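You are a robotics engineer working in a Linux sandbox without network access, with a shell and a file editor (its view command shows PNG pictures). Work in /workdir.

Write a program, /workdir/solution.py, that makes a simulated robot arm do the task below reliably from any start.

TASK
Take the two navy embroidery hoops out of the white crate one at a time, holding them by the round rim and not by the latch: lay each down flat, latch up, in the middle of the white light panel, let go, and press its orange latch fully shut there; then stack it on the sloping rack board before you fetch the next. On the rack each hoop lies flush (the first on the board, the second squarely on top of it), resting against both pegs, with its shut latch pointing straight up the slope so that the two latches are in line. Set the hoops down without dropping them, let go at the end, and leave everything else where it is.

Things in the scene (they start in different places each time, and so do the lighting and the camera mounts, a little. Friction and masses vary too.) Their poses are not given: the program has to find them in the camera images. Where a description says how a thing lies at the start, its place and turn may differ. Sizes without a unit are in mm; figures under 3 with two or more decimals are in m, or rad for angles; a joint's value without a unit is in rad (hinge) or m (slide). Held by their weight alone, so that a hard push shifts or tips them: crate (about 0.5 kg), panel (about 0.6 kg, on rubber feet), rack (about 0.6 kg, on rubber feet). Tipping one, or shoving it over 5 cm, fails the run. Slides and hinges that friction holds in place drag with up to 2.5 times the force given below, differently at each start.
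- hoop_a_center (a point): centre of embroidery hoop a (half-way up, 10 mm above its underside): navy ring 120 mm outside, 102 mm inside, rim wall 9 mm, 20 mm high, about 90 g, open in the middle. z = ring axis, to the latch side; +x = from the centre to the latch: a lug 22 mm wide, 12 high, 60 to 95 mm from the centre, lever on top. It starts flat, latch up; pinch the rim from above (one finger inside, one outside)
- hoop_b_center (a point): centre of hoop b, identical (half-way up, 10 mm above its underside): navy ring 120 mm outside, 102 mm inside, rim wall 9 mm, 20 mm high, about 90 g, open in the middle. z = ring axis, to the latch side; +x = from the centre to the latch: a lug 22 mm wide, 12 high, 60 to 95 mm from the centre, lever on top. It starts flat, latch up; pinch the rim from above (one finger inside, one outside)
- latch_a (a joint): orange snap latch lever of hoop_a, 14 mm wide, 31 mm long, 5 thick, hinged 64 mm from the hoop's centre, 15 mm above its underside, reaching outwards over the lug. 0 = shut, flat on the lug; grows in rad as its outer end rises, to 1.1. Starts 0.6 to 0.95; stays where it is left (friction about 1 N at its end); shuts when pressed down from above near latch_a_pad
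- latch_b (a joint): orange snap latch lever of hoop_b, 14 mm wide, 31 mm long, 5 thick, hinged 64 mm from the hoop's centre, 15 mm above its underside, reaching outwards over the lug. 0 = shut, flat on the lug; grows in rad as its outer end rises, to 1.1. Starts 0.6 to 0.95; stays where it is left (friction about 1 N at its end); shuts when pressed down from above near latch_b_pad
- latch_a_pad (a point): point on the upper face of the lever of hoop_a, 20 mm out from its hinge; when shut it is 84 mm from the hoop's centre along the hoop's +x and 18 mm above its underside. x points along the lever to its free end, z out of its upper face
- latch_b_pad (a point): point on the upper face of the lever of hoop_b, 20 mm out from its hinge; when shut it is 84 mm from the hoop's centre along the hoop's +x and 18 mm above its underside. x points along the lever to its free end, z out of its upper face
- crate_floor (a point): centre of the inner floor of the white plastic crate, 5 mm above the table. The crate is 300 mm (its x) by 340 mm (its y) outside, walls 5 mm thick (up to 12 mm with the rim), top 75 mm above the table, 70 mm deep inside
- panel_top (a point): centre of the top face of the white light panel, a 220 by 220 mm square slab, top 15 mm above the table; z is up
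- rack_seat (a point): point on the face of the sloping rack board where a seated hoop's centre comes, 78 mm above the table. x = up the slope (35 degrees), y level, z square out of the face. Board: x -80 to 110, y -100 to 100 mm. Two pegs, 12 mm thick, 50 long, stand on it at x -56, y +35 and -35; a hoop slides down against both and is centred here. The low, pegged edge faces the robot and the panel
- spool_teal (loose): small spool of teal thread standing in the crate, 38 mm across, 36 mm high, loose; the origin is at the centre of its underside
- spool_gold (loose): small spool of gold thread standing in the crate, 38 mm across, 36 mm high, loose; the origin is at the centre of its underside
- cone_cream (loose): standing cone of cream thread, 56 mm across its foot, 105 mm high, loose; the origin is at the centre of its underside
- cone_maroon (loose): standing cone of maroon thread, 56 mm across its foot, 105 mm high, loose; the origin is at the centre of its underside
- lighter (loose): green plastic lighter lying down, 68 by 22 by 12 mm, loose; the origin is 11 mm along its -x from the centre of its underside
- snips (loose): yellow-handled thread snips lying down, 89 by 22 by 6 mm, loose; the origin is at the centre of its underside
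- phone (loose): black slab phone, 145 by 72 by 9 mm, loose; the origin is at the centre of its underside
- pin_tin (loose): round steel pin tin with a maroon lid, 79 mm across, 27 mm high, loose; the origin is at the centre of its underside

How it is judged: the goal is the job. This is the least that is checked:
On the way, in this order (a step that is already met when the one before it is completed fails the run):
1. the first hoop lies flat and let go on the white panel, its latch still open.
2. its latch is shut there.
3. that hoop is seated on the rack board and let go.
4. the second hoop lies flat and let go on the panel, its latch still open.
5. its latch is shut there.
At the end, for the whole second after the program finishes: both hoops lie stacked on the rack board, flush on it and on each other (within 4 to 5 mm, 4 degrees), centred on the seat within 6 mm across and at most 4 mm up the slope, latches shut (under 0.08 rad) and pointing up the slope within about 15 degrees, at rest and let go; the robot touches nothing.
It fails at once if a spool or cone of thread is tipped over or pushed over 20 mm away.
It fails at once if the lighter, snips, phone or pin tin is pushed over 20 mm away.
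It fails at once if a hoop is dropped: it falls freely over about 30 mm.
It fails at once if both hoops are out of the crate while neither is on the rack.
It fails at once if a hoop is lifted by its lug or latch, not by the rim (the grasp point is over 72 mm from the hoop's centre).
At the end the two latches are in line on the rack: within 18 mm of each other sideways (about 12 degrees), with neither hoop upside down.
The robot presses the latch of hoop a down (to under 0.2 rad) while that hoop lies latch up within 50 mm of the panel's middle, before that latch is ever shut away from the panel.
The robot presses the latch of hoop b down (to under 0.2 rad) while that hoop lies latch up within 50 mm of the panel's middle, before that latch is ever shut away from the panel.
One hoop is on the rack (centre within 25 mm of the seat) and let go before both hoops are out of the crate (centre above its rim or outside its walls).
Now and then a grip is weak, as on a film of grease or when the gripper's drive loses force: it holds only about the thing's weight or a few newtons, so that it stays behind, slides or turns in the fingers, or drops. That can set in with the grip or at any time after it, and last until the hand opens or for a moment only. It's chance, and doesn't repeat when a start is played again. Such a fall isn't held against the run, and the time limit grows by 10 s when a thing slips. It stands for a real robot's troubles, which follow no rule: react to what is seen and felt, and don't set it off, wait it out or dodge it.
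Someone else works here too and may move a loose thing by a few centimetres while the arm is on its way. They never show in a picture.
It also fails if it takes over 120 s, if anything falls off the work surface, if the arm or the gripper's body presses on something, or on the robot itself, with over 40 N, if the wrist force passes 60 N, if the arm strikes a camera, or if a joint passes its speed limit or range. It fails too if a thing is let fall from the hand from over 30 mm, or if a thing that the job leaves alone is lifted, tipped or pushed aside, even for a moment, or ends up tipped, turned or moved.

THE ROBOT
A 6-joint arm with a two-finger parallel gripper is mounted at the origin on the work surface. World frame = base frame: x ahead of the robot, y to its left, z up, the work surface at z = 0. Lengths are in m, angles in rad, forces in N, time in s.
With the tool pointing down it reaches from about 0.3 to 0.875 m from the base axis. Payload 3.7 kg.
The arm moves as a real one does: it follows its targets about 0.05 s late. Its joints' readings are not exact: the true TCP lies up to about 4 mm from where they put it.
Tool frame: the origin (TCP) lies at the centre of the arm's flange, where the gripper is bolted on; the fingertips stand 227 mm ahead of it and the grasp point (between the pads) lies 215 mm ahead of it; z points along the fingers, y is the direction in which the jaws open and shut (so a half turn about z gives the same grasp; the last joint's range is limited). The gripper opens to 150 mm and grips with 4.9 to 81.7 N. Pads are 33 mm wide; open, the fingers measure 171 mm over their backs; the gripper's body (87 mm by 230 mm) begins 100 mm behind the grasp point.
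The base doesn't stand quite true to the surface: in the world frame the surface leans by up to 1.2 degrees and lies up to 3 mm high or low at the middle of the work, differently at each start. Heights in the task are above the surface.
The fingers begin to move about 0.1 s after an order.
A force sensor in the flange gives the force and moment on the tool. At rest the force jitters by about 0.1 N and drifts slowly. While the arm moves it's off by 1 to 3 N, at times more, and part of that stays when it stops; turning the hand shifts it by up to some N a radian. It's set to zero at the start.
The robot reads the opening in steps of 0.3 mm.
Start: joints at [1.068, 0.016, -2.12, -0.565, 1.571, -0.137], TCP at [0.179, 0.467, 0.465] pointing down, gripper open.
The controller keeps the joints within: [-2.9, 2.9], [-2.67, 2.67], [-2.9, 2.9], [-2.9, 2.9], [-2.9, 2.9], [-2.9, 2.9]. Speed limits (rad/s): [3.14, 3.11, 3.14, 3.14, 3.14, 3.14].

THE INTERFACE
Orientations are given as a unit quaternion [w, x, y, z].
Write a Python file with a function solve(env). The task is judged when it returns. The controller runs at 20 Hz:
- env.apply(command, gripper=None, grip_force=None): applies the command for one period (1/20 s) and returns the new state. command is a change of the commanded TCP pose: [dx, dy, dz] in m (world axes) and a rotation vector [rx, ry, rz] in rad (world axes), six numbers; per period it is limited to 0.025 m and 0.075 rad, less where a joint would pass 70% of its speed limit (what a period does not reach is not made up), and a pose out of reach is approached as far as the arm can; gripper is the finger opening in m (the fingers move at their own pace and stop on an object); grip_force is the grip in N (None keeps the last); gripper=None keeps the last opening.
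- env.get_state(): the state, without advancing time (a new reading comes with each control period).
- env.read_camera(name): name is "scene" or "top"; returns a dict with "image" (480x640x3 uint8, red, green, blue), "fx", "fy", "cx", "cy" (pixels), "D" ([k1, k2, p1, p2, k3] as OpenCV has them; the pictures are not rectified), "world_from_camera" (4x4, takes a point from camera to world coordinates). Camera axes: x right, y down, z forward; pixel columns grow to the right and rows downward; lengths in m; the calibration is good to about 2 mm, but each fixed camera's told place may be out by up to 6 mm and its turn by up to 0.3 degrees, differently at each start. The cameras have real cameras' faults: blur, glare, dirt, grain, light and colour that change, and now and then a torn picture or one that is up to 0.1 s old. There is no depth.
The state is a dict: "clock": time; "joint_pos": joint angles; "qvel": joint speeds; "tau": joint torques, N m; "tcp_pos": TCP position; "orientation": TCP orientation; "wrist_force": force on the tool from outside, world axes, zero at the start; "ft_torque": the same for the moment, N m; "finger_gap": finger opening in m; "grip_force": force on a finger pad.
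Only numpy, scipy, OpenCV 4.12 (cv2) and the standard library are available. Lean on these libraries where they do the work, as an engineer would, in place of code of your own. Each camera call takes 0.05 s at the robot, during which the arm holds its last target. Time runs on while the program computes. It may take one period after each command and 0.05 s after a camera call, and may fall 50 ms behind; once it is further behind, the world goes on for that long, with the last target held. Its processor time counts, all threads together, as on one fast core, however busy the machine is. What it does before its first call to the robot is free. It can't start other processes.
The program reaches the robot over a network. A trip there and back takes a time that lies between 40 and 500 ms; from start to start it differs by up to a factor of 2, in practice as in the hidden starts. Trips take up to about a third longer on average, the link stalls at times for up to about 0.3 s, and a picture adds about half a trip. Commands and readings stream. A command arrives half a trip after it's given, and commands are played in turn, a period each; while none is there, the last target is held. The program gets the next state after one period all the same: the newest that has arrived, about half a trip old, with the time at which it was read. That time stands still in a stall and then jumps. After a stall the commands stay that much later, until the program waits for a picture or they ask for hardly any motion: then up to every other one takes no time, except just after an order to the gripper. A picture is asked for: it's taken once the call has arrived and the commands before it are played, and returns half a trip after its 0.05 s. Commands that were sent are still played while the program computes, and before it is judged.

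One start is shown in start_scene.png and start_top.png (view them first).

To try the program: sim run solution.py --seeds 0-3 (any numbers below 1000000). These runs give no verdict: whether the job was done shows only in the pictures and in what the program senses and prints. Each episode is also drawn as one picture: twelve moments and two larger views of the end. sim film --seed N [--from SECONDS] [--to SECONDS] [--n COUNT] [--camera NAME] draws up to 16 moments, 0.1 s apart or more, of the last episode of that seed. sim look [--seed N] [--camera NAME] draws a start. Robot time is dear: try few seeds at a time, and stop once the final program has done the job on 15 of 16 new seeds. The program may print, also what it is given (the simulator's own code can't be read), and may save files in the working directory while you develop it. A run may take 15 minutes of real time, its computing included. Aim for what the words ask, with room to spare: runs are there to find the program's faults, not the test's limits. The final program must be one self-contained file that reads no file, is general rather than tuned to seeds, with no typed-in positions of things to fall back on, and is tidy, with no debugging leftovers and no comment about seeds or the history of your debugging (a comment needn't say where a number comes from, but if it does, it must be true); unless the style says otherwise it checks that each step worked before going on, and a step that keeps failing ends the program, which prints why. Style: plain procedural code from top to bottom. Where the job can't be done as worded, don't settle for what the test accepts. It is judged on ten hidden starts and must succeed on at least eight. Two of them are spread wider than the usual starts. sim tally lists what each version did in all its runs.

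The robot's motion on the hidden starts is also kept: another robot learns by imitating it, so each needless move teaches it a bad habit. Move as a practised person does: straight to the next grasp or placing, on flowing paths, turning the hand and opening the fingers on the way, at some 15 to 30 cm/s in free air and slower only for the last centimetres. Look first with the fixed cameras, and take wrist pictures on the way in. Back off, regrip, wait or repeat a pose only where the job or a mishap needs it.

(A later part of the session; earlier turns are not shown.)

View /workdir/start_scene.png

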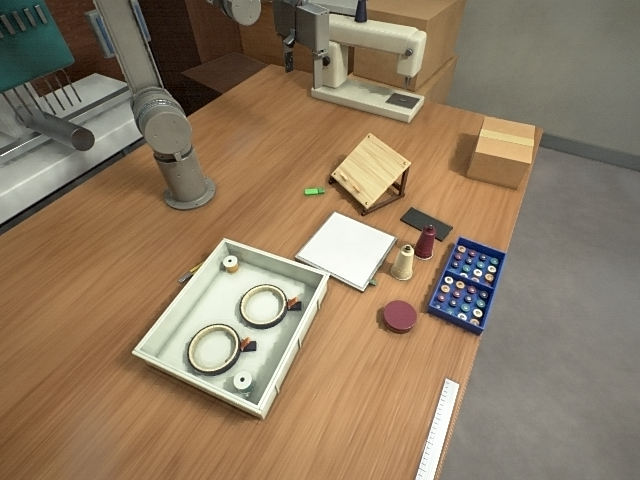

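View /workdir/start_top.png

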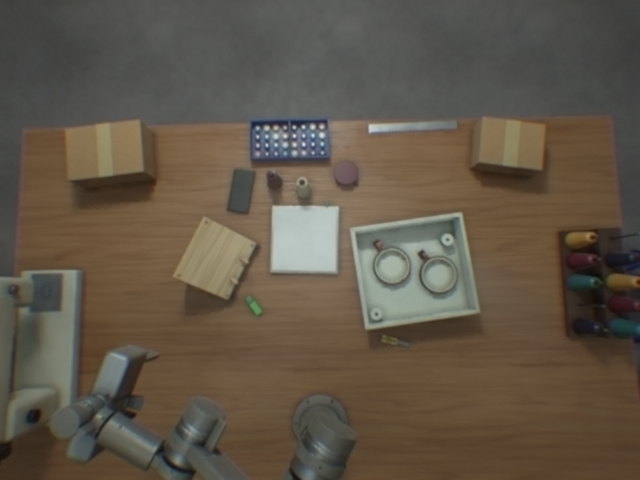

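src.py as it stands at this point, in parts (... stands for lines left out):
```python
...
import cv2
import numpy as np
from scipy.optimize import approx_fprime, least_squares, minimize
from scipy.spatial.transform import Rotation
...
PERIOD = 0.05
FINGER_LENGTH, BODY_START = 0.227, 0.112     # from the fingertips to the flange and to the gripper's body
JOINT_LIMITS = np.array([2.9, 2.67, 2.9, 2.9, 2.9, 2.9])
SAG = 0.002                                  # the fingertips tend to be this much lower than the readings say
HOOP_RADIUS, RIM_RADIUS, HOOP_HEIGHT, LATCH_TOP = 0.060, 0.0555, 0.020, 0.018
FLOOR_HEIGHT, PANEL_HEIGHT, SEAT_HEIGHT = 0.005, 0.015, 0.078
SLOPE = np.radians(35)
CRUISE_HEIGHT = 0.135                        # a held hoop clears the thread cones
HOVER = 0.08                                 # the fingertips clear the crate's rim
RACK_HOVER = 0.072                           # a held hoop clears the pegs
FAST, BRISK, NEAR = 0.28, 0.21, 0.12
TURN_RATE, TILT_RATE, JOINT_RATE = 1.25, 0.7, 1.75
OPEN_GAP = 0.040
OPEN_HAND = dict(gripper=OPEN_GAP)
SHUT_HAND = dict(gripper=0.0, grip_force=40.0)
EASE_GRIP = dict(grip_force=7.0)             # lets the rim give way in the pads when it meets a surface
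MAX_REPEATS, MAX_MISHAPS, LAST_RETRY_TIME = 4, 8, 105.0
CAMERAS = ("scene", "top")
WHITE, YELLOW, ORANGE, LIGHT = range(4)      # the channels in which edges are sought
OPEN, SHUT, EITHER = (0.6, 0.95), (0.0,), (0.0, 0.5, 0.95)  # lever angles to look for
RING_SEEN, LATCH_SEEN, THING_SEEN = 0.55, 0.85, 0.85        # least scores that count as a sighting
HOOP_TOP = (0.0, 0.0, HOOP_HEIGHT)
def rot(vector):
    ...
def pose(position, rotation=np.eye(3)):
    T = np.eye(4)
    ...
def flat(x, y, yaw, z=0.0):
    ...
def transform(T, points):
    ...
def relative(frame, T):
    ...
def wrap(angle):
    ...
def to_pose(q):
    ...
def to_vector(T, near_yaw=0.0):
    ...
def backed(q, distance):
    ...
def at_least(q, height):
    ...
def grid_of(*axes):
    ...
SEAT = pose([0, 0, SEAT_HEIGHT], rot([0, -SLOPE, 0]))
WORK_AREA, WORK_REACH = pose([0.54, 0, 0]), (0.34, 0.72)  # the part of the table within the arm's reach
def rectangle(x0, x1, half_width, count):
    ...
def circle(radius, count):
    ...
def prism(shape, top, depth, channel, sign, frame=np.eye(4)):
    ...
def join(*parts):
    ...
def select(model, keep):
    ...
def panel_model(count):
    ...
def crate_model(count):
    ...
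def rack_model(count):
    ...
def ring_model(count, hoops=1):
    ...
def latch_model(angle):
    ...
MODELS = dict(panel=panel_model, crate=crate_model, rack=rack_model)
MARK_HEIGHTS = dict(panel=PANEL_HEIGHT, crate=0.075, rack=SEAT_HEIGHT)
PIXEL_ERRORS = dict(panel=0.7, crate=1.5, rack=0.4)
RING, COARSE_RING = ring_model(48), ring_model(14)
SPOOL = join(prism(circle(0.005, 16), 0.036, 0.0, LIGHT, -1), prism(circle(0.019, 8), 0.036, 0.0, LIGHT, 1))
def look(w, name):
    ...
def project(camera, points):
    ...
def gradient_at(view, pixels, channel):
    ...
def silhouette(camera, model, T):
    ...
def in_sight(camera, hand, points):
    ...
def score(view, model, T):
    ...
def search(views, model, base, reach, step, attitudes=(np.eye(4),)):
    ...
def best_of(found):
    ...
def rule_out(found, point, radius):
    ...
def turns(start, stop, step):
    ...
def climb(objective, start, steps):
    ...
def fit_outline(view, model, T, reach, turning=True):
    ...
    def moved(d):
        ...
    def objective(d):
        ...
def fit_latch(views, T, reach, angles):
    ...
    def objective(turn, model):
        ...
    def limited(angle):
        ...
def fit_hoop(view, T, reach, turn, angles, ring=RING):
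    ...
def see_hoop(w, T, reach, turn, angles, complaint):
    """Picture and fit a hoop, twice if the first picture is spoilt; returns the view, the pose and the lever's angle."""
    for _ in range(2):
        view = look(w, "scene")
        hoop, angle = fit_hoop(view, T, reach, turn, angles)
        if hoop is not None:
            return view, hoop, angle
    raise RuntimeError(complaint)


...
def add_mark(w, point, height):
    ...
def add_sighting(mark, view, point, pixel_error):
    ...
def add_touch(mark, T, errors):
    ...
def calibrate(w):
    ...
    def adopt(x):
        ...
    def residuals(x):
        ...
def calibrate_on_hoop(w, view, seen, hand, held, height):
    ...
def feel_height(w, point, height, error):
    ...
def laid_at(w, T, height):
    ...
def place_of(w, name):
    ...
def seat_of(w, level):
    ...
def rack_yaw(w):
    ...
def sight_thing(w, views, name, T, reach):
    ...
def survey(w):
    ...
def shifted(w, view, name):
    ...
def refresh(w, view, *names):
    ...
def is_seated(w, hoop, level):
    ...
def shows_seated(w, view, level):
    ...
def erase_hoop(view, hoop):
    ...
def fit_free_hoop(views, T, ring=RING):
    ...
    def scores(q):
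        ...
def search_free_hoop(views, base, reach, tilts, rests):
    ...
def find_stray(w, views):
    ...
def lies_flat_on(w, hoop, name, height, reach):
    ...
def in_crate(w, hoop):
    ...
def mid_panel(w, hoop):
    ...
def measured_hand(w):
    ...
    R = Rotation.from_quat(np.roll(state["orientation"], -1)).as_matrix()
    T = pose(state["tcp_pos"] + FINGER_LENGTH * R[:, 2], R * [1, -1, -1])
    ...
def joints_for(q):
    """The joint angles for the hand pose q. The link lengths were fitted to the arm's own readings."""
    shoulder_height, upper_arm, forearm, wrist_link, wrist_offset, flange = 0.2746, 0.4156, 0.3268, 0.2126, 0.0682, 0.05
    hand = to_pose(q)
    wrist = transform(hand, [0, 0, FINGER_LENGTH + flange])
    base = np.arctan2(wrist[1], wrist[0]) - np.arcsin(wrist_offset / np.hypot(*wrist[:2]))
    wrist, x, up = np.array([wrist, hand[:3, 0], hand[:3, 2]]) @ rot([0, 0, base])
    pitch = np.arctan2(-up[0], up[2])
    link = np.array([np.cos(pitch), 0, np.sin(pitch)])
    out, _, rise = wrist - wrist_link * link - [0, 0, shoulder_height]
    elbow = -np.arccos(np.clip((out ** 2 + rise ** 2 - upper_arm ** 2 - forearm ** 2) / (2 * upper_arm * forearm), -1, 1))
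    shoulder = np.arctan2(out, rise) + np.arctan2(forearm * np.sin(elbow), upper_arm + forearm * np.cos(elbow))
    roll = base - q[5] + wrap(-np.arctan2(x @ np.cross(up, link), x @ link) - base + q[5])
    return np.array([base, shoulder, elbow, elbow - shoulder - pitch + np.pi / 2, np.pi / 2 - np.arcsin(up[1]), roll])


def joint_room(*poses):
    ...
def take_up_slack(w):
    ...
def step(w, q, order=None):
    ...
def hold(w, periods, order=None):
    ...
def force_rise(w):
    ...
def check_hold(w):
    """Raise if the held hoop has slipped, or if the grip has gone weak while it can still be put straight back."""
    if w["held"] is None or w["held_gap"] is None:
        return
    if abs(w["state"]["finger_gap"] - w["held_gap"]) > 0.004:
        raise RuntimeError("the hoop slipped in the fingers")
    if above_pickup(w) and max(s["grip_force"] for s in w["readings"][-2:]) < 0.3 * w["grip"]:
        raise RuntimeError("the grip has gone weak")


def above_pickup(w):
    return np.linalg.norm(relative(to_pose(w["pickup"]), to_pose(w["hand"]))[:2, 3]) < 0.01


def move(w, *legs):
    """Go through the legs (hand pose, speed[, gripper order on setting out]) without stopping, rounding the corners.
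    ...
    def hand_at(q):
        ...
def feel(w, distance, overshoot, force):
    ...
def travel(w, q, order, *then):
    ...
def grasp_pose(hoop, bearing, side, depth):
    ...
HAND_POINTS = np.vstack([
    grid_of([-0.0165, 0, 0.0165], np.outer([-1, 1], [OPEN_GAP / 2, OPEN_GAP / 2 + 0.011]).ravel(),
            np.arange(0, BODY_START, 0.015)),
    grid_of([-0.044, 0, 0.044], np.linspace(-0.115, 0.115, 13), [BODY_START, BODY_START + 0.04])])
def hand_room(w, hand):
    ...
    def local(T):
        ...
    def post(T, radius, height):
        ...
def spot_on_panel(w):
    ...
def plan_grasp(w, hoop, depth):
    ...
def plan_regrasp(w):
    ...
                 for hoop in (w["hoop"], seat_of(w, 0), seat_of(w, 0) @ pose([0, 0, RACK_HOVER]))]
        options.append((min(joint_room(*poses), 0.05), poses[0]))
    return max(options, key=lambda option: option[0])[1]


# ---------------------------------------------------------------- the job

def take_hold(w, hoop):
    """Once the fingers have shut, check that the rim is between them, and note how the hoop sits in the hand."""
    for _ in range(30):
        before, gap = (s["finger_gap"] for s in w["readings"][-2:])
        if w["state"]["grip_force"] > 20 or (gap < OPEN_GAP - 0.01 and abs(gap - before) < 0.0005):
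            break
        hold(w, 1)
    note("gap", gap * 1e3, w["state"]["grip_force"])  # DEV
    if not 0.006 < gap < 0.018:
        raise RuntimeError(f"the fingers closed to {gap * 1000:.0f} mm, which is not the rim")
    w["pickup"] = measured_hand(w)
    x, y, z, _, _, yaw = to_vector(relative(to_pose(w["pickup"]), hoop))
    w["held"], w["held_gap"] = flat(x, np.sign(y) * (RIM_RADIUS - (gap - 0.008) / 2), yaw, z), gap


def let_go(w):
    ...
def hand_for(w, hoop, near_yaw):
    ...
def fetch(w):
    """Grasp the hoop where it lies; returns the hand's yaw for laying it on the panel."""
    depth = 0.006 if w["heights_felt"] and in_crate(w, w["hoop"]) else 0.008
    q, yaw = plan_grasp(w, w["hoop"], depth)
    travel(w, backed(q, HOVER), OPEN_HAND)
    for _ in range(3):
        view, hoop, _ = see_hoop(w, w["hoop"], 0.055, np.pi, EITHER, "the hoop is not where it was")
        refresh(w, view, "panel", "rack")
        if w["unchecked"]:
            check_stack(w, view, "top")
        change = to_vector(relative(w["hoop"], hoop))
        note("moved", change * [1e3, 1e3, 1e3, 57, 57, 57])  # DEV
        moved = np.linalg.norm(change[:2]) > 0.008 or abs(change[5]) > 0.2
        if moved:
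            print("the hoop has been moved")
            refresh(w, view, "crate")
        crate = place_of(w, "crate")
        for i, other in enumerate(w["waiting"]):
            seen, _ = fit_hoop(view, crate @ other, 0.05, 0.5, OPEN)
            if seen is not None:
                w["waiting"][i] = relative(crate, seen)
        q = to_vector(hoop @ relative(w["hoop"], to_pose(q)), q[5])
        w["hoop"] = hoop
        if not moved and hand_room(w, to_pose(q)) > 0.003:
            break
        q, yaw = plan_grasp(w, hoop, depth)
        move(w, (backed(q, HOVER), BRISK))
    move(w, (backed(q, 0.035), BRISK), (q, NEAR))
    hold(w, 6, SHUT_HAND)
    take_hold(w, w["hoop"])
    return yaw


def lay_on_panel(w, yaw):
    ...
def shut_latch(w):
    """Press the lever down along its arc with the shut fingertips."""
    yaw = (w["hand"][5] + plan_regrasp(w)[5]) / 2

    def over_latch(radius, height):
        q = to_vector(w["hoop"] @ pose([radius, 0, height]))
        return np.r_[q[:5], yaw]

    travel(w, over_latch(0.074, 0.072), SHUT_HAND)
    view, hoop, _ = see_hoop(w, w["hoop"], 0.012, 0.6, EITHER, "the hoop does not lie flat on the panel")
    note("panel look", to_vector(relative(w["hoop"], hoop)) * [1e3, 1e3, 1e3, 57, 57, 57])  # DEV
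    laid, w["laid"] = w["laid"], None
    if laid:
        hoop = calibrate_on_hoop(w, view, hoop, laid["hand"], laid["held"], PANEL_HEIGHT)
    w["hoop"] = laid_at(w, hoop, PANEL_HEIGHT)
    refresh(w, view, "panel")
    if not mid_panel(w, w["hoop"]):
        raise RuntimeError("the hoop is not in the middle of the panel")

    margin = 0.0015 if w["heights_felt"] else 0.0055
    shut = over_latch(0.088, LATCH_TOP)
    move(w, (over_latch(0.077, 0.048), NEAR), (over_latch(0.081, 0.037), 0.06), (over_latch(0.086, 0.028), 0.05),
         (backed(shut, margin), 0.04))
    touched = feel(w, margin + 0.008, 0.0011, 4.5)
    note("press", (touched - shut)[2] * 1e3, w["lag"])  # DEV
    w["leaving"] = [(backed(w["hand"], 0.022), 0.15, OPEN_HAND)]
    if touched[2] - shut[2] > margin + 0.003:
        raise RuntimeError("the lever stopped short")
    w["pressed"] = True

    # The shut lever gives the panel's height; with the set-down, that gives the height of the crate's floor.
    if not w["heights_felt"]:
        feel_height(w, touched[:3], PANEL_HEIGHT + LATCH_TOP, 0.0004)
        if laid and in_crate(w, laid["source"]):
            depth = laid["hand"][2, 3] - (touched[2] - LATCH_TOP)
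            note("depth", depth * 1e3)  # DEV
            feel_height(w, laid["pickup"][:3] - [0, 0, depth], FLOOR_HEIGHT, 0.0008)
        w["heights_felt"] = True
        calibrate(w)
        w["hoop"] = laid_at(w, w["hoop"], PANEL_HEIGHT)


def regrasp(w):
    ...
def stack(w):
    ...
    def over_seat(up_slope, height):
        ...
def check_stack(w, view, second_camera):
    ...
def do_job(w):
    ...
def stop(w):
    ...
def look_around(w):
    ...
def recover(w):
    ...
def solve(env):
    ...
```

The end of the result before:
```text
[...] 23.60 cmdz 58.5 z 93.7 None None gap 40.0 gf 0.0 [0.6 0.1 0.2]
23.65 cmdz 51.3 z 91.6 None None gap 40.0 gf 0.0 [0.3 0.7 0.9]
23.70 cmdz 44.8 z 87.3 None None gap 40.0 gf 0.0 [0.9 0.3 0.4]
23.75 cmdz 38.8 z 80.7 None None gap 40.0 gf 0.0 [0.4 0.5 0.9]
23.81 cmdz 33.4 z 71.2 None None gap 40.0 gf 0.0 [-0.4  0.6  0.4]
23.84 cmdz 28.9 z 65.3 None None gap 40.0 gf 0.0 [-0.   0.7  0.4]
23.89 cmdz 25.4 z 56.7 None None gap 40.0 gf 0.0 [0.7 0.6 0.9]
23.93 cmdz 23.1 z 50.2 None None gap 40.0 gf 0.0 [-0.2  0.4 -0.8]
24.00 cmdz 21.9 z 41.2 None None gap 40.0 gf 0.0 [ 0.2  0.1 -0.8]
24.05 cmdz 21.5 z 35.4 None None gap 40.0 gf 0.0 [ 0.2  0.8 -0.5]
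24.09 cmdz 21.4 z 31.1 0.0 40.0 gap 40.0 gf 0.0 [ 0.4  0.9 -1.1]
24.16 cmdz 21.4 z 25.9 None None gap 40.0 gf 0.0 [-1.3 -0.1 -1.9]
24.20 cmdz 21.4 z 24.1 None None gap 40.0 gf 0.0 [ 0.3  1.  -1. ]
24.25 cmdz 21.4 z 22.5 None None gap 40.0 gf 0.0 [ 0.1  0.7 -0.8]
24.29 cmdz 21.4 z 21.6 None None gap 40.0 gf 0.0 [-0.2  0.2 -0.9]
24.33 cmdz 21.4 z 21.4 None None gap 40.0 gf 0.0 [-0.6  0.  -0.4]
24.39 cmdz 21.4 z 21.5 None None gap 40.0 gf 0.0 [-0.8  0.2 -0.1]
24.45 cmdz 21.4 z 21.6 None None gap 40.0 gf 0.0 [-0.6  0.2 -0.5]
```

```bash
cd /workdir && for f in data/out*.txt; do echo -n "$f: "; grep ' gap ' $f | awk '{printf "%s/%s  ", $3,$4}'; echo; done; python3 - <<'E'
import pickle,glob
for s in (12,14,15,10,7,8):
    L,_=pickle.load(open(f'data/log{s}.pkl','rb'))
    S=[e[4] for e in L if e[0]=='step']
    for i in range(1,len(S)-5):
        if S[i-1]['grip_force']<0.5<=S[i]['grip_force'] and S[i]['finger_gap']>0.005:
            print(s,' '.join('%.2f:%.1f/%.0f'%(x['clock'],x['finger_gap']*1e3,x['grip_force']) for x in S[i-2:i+4]))
E
```

View /workdir/pics/film_38_14.png

```text
data/out0.txt: 9.150/36.670  8.235/37.620  9.455/40.539  8.235/37.951  
data/out1.txt: 10.370/41.582  9.150/42.340  10.675/43.407  8.235/37.319  
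data/out10.txt: 9.150/41.698  8.845/39.518  8.540/41.691  10.065/37.728  9.455/38.208  7.930/37.465  8.235/40.571  
data/out12.txt: 9.455/20.530  8.845/2.814  7.930/35.193  8.235/37.226  8.235/37.771  
data/out13.txt: 10.675/39.935  7.930/36.318  10.980/38.125  8.845/42.541  
data/out14.txt: 8.845/40.005  8.235/38.077  7.930/37.181  10.980/38.489  8.845/38.023  
data/out15.txt: 10.065/39.764  8.235/40.024  9.760/38.221  8.540/36.265  
data/out3.txt: 8.235/37.209  7.930/37.723  10.065/39.391  8.845/38.469  
data/out5.txt: 10.675/38.217  8.540/39.886  10.675/39.698  8.235/37.733  
data/out6.txt: 10.065/38.248  8.540/39.933  7.930/36.416  8.540/40.442  
data/out7.txt: 7.930/38.504  8.235/36.751  10.675/38.695  7.930/40.584  
data/out8.txt: 7.930/38.399  7.930/34.929  9.150/36.840  10.065/37.808  8.235/40.620  
data/out9.txt: 7.930/39.524  
12 6.67:27.8/0 6.72:19.5/0 6.78:9.5/21 6.83:8.2/41 6.87:8.2/41 6.93:8.2/41
12 17.74:40.0/0 17.78:40.0/0 18.31:8.8/3 18.35:8.8/2 18.42:8.8/2 18.47:8.8/2
12 22.20:40.0/0 22.27:40.0/0 22.83:7.9/35 22.89:7.9/35 22.92:7.9/35 22.98:7.9/35
12 33.98:19.5/0 34.02:12.2/0 34.07:8.2/37 34.13:8.2/37 34.17:8.2/37 34.23:8.2/37
12 45.35:40.0/0 45.40:40.0/0 45.96:8.2/38 46.04:8.2/38 46.08:8.2/38 46.13:8.2/38
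14 6.55:23.5/0 6.58:18.0/0 6.65:8.8/40 6.71:8.8/40 6.76:8.8/40 6.82:8.8/40
14 19.32:40.0/0 19.36:40.0/0 19.89:8.2/38 19.96:8.2/38 20.01:8.2/38 20.06:8.2/18
14 24.39:40.0/0 24.45:40.0/0 25.03:7.9/37 25.09:7.9/37 25.13:7.9/37 25.19:7.9/37
14 35.58:29.0/0 35.62:22.3/0 35.67:12.2/1 35.72:11.0/38 35.77:11.0/38 35.83:11.0/38
14 47.14:40.0/0 47.20:39.3/0 47.77:8.8/38 47.83:8.8/38 47.88:8.8/38 47.92:8.8/38
15 6.57:31.7/0 6.57:31.7/0 6.84:10.1/40 6.89:10.1/40 6.94:10.1/40 6.99:10.1/40
15 17.82:36.3/0 17.87:29.0/0 18.31:8.2/40 18.35:8.2/40 18.41:8.2/40 18.45:8.2/40
15 27.69:20.7/0 27.69:20.7/0 27.79:9.8/38 27.86:9.8/38 27.91:9.8/38 27.96:9.8/38
15 37.95:37.2/0 37.99:31.7/0 38.42:8.5/36 38.48:8.5/36 38.54:8.5/36 38.59:8.5/36
10 7.08:26.5/0 7.12:18.0/0 7.16:12.2/1 7.21:9.2/42 7.28:9.2/42 7.32:9.2/42
10 19.60:29.0/0 19.64:22.3/0 19.71:10.7/5 19.77:8.8/40 19.82:8.8/40 19.87:8.8/40
10 29.98:40.0/0 30.05:40.0/0 30.63:8.5/42 30.68:8.5/42 30.73:8.5/42 30.78:8.5/42
10 49.59:25.0/0 49.62:20.7/0 49.67:12.2/1 49.73:10.1/38 49.77:10.1/38 49.83:10.1/41
10 53.88:40.0/0 53.92:40.0/0 54.51:9.5/38 54.58:9.5/38 54.62:9.5/38 54.67:9.5/38
10 65.53:18.0/0 65.57:10.7/0 65.62:7.9/37 65.67:7.9/37 65.72:7.9/37 65.76:7.9/37
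10 76.36:40.0/0 76.41:39.3/0 77.01:8.2/41 77.06:8.2/41 77.13:8.2/41 77.18:8.2/41
7 7.12:22.3/0 7.18:12.2/0 7.24:7.9/39 7.28:7.9/39 7.33:7.9/39 7.40:7.9/39
7 18.63:40.0/0 18.65:40.0/0 19.34:8.2/37 19.38:8.2/37 19.43:8.2/37 19.49:8.2/37
7 29.43:26.5/0 29.48:18.0/0 29.52:11.0/37 29.56:10.7/39 29.61:10.7/39 29.65:10.7/39
7 39.46:40.0/0 39.51:40.0/0 40.08:7.9/41 40.17:7.9/41 40.22:7.9/41 40.27:7.9/41
8 6.73:20.7/0 6.79:10.7/0 6.84:7.9/38 6.88:7.9/38 6.93:7.9/38 6.99:7.9/38
8 17.60:40.0/0 17.60:40.0/0 18.32:7.9/35 18.38:7.9/35 18.43:7.9/35 18.48:7.9/35
8 29.07:22.3/0 29.12:13.7/0 29.17:9.2/37 29.21:9.2/37 29.27:9.2/37 29.33:9.2/37
8 39.98:26.5/0 40.06:13.7/0 40.10:10.1/38 40.15:10.1/38 40.19:10.1/38 40.25:10.1/38
8 50.22:40.0/0 50.27:37.2/0 50.81:8.2/41 50.86:8.2/41 50.89:8.2/41 50.95:8.2/41
```

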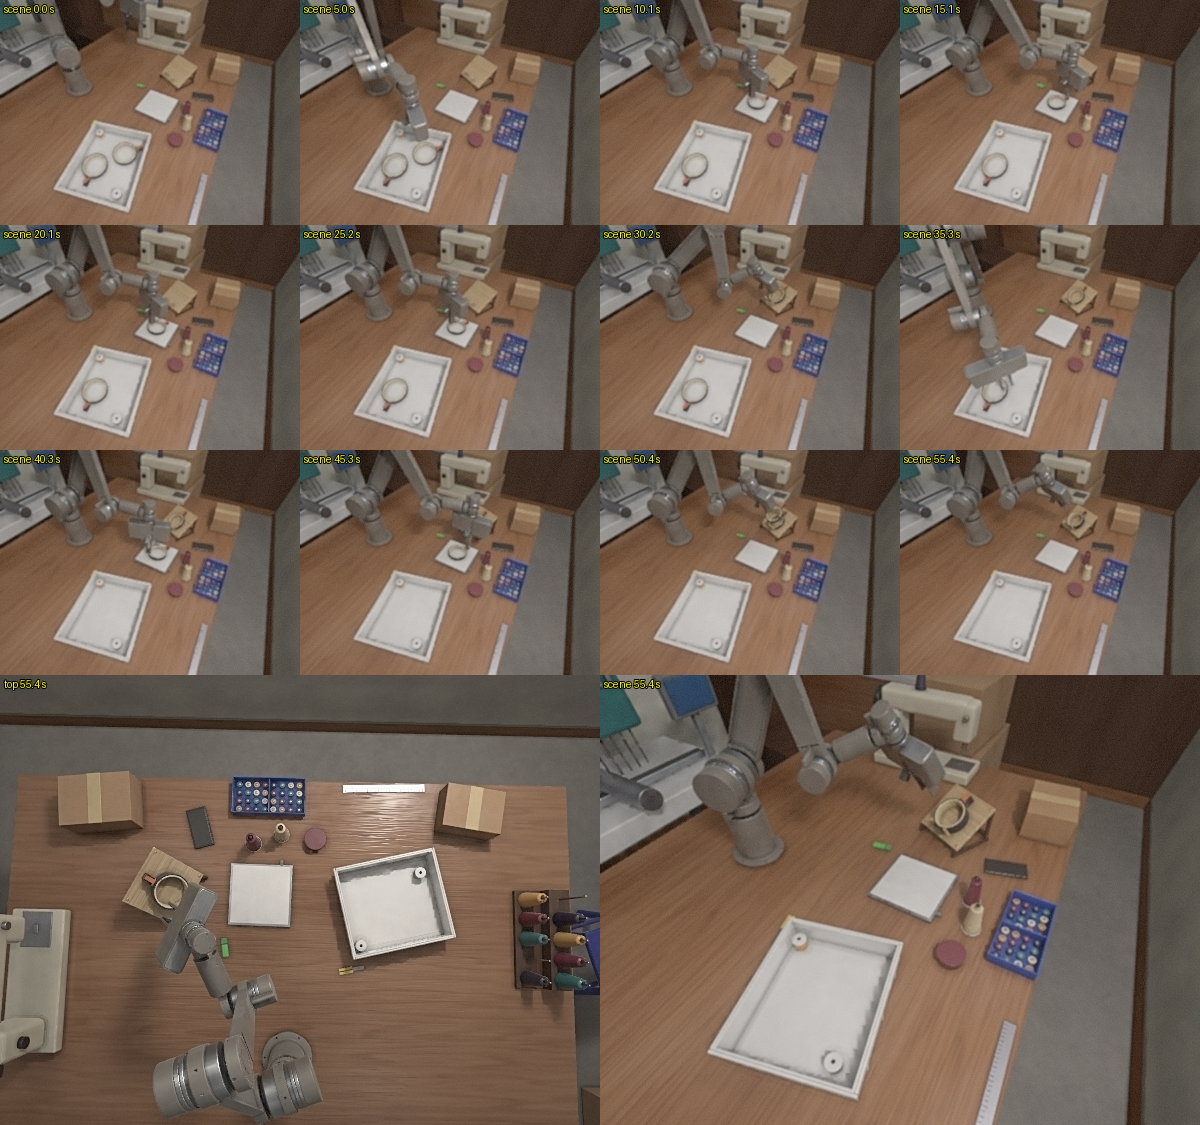

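```bash
cd /workdir && python3 - <<'E'
s=open('src.py').read()
old=s[s.index("def take_hold(w, hoop):"):s.index('''    note("gap", gap''')]
new='''def settled_gap(w):
    """Wait for the shutting fingers to stop; returns their opening."""
    for _ in range(30):
        before, gap = (s["finger_gap"] for s in w["readings"][-2:])
        if w["state"]["grip_force"] > 20 or (gap < OPEN_GAP - 0.01 and abs(gap - before) < 0.0005):
            break
        hold(w, 1)
    return gap


def take_hold(w, hoop):
    """Check that the fingers have shut firmly on the rim, and note how the hoop sits in the hand."""
    gap = settled_gap(w)
    if gap > 0.006 and grip_is_weak(w):
        print("the grip is weak: gripping afresh")
        hold(w, 5, OPEN_HAND)
        hold(w, round(w["lag"]) + 6, SHUT_HAND)
        gap = settled_gap(w)
'''
s=s.replace(old,new)
s=s.replace('''    if above_pickup(w) and max(s["grip_force"] for s in w["readings"][-2:]) < 0.3 * w["grip"]:
''','''    if above_pickup(w) and grip_is_weak(w):
''')
s=s.replace('''def above_pickup(w):''','''def grip_is_weak(w):
    return max(s["grip_force"] for s in w["readings"][-2:]) < 0.3 * w["grip"]


def above_pickup(w):''')
s=s.replace('''    shoulder_height, upper_arm, forearm, wrist_link, wrist_offset, flange = 0.2746, 0.4156, 0.3268, 0.2126, 0.0682, 0.05
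''','''    shoulder_height, upper_arm, forearm = 0.2746, 0.4156, 0.3268
    wrist_link, wrist_offset, flange = 0.2126, 0.0682, 0.05
''')
s=s.replace('''    elbow = -np.arccos(np.clip((out ** 2 + rise ** 2 - upper_arm ** 2 - forearm ** 2) / (2 * upper_arm * forearm), -1, 1))
''','''    stretch = (out ** 2 + rise ** 2 - upper_arm ** 2 - forearm ** 2) / (2 * upper_arm * forearm)
    elbow = -np.arccos(np.clip(stretch, -1, 1))
''')
s=s.replace('''"""Picture and fit a hoop, twice if the first picture is spoilt; returns the view, the pose and the lever's angle."""''','''"""Picture and fit a hoop, twice if the first picture is spoilt; returns the view and the hoop's pose."""''')
s=s.replace('''        hoop, angle = fit_hoop(view, T, reach, turn, angles)
        if hoop is not None:
            return view, hoop, angle
''','''        hoop, _ = fit_hoop(view, T, reach, turn, angles)
        if hoop is not None:
            return view, hoop
''').replace("view, hoop, _ = see_hoop","view, hoop = see_hoop")
open('src.py','w').write(s)
E
grep -v '# DEV' src.py > solution.py; python3 -m py_compile solution.py; awk 'length>120{print FILENAME": "FNR": "length}' solution.py; python3 -m pyflakes solution.py 2>&1 | head
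python3 - <<'E'
import ast,re
src=open('/workdir/solution.py').read()
t=ast.parse(src)
names=set()
for n in t.body:
    if isinstance(n,ast.FunctionDef): names.add(n.name)
    if isinstance(n,ast.Assign):
        for x in ast.walk(n.targets[0]):
            if isinstance(x,ast.Name): names.add(x.id)
for k in sorted(names):
    if len(re.findall(r'\b'+k+r'\b',src))<2: print('unused',k)
for f in t.body:
    if isinstance(f,ast.FunctionDef):
        st={x.id for x in ast.walk(f) if isinstance(x,ast.Name) and isinstance(x.ctx,ast.Store)}|{a.arg for a in f.args.args}
        ld={x.id for x in ast.walk(f) if isinstance(x,ast.Name) and isinstance(x.ctx,ast.Load)}
        if st-ld-{'_'}: print(f.name,st-ld-{'_'})
E
grep -n "note(\|expose" solution.py
```

```text
unused solve
```

```bash
cd /workdir && sim run solution.py --seeds 100-103 | tee data/final_100.txt
```

```text
seed 100: ran (49.17 s, 1.34 s of it while the program computed)
  peaks (forces smoothed over 0.04 s; joint_speed as a share of its limit): {'wrist_N': 15.13, 'joint_speed': 0.52}
  printed:
    at 6.5 s: the grip has gone weak
    done: both hoops are stacked on the rack with their latches shut
seed 101: ran (47.23 s, 1.21 s of it while the program computed)
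  peaks (forces smoothed over 0.04 s; joint_speed as a share of its limit): {'wrist_N': 18.8, 'joint_speed': 0.33}
  printed:
    done: both hoops are stacked on the rack with their latches shut
seed 102: ran (50.91 s, 1.29 s of it while the program computed)
  peaks (forces smoothed over 0.04 s; joint_speed as a share of its limit): {'wrist_N': 21.19, 'joint_speed': 0.57}; upsets: ['panel was moved 26 mm at 3.1 s']
  printed:
    the panel has been moved
    at 7.3 s: the grip has gone weak
    done: both hoops are stacked on the rack with their latches shut
seed 103: ran (47.07 s, 1.37 s of it while the program computed)
  peaks (forces smoothed over 0.04 s; joint_speed as a share of its limit): {'wrist_N': 19.54, 'joint_speed': 0.57}; upsets: ['panel was moved 18 mm at 3.1 s']
  printed:
    the panel has been moved
    the hoop has been moved
    the crate has been moved
    done: both hoops are stacked on the rack with their latches shut
seed 100 drawn, picture: /workdir/pics/film_43_100.png
seed 101 drawn, picture: /workdir/pics/film_43_101.png
seed 102 drawn, picture: /workdir/pics/film_43_102.png
seed 103 drawn, picture: /workdir/pics/film_43_103.png
4 run
```

```bash
cd /workdir && cat > ends.py <<'E'
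import sys,cv2,numpy as np
rows=[]
for f in sys.argv[1:]:
    im=cv2.imread(f); b=im[675:]
    top=b[110:330,90:480]; sc=b[60:280,600+230:600+480]
    r=np.hstack([top,sc]); r=cv2.resize(r,None,fx=2,fy=2,interpolation=cv2.INTER_CUBIC)
    cv2.putText(r,f[-7:-4],(5,25),0,0.8,(0,255,255),2); rows.append(r)
cv2.imwrite('z1.png',np.vstack(rows))
E
python3 ends.py pics/film_43_10[0-3].png
```

View /workdir/z1.png

View /workdir/pics/film_43_103.png

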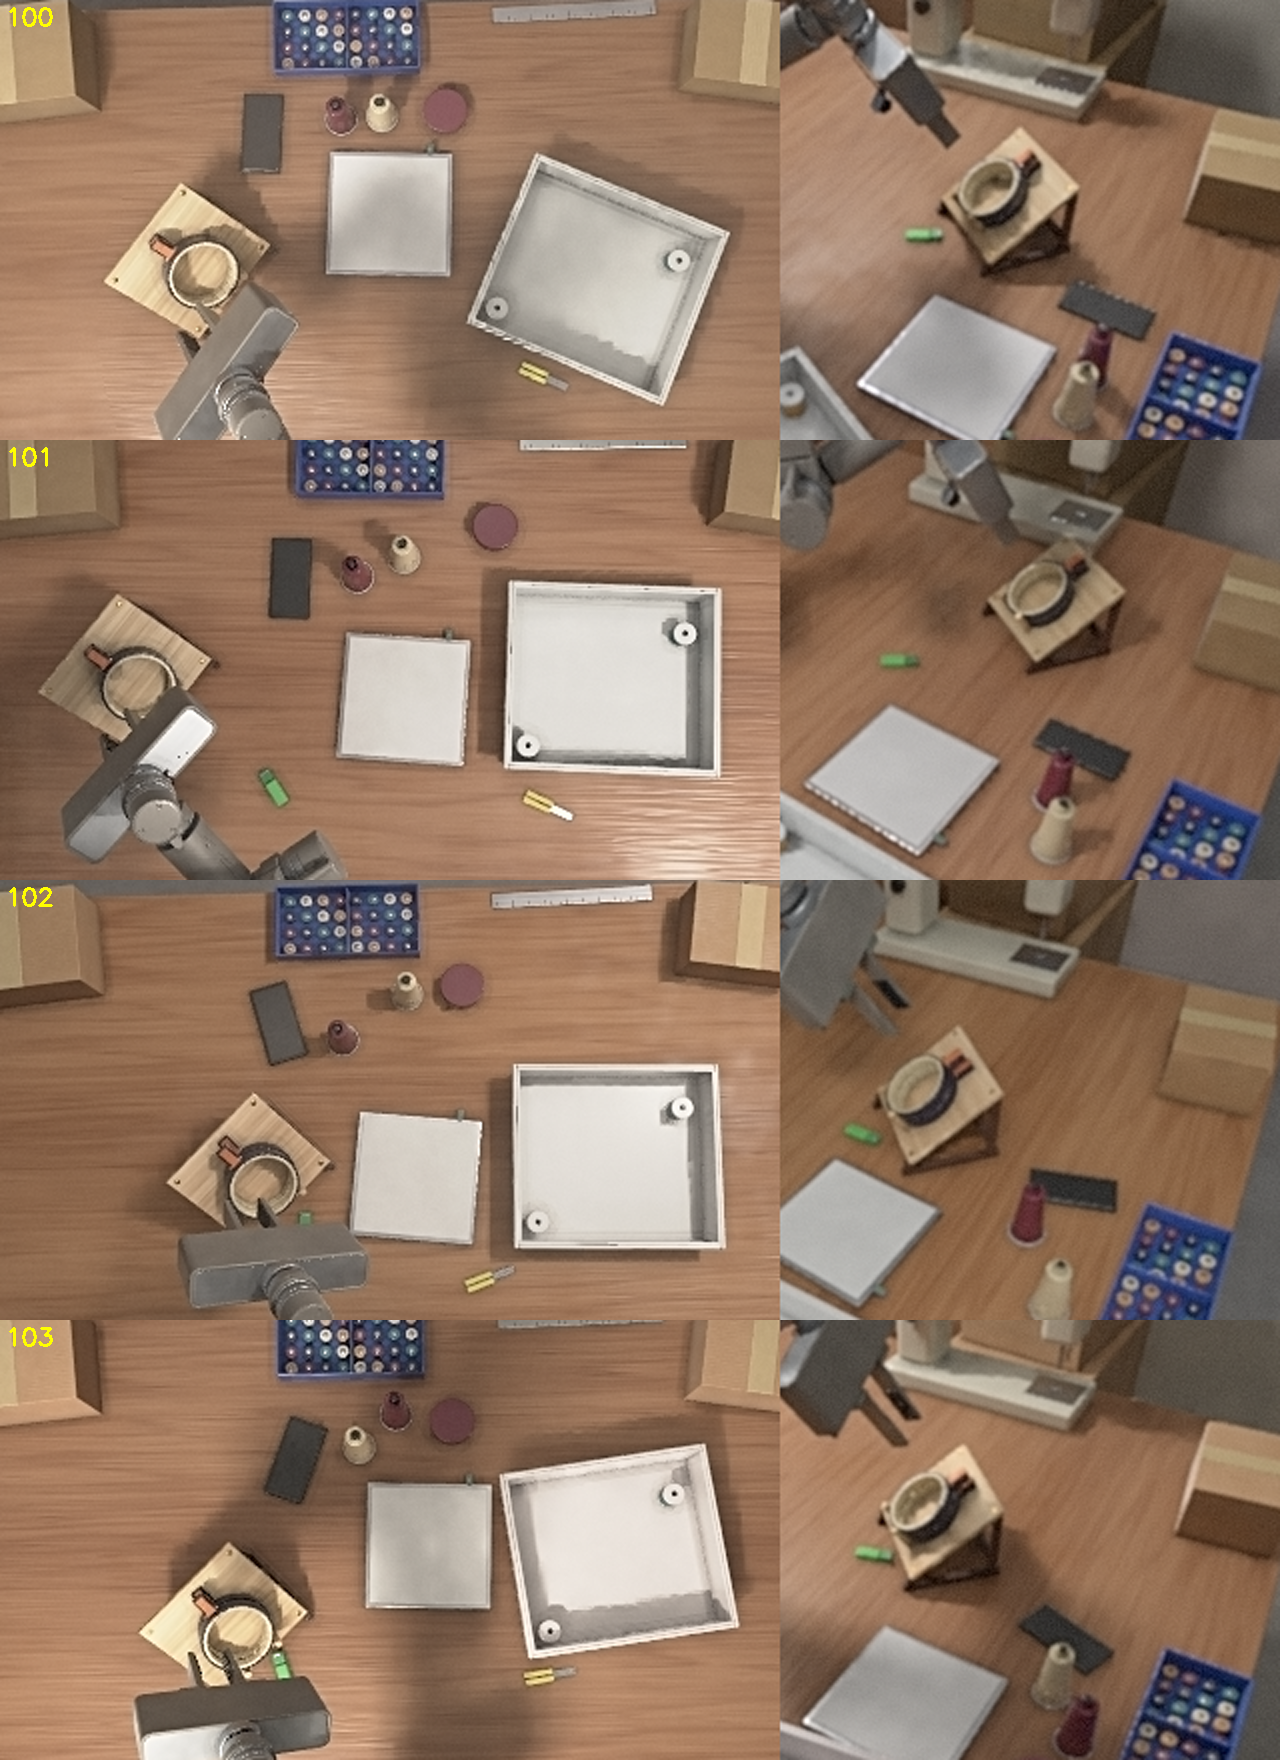

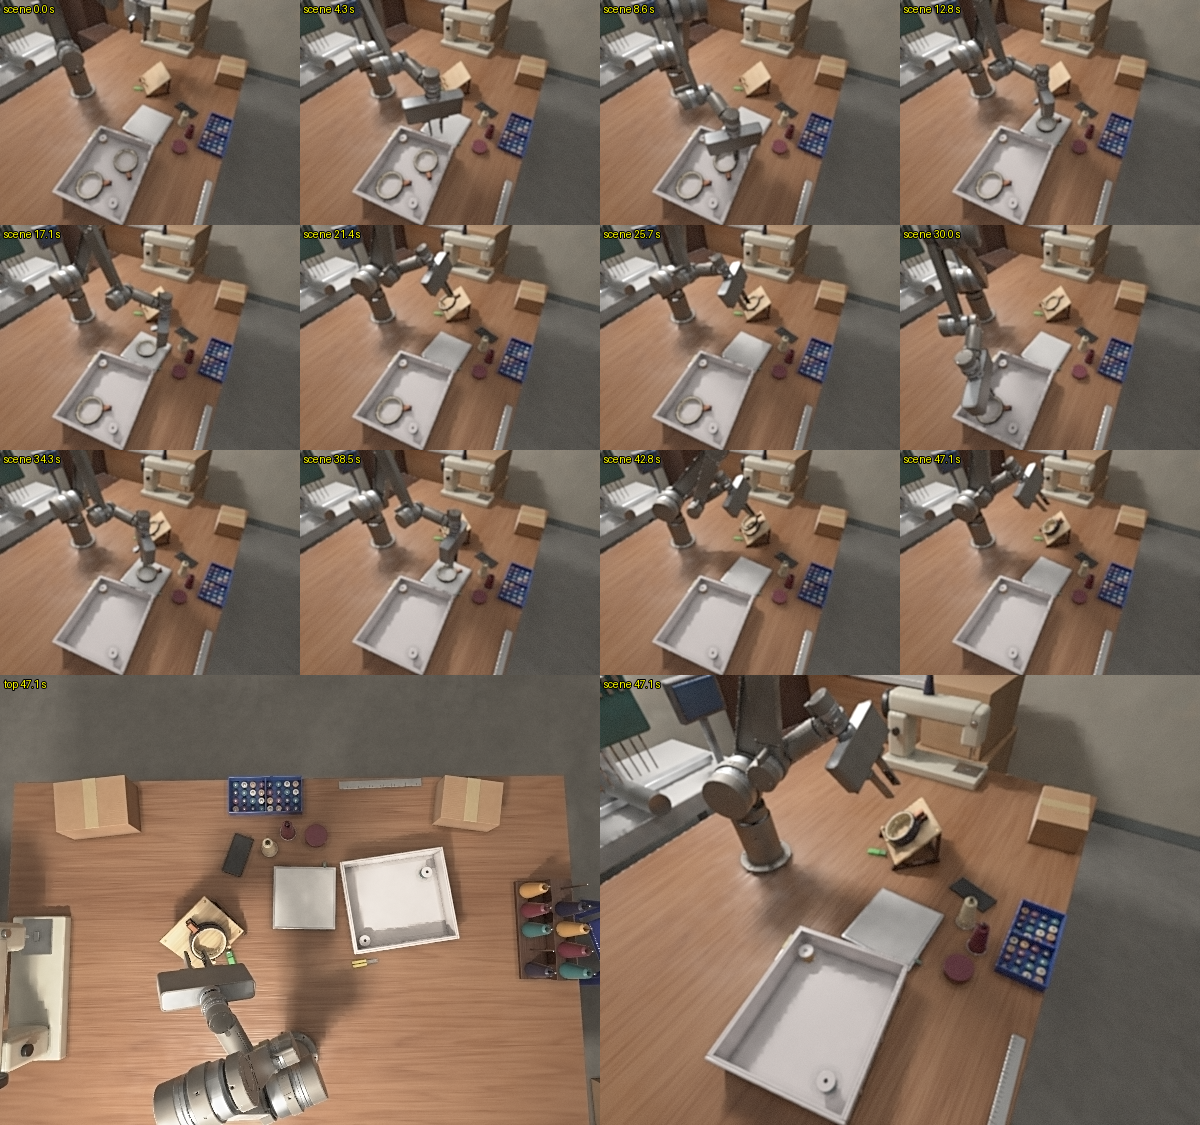

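```bash
cd /workdir && sim film --seed 103 --from 2.4 --to 6.9 --n 4 --camera scene
```

```text
picture: /workdir/pics/part_2_103.png
```

View /workdir/pics/part_2_103.png

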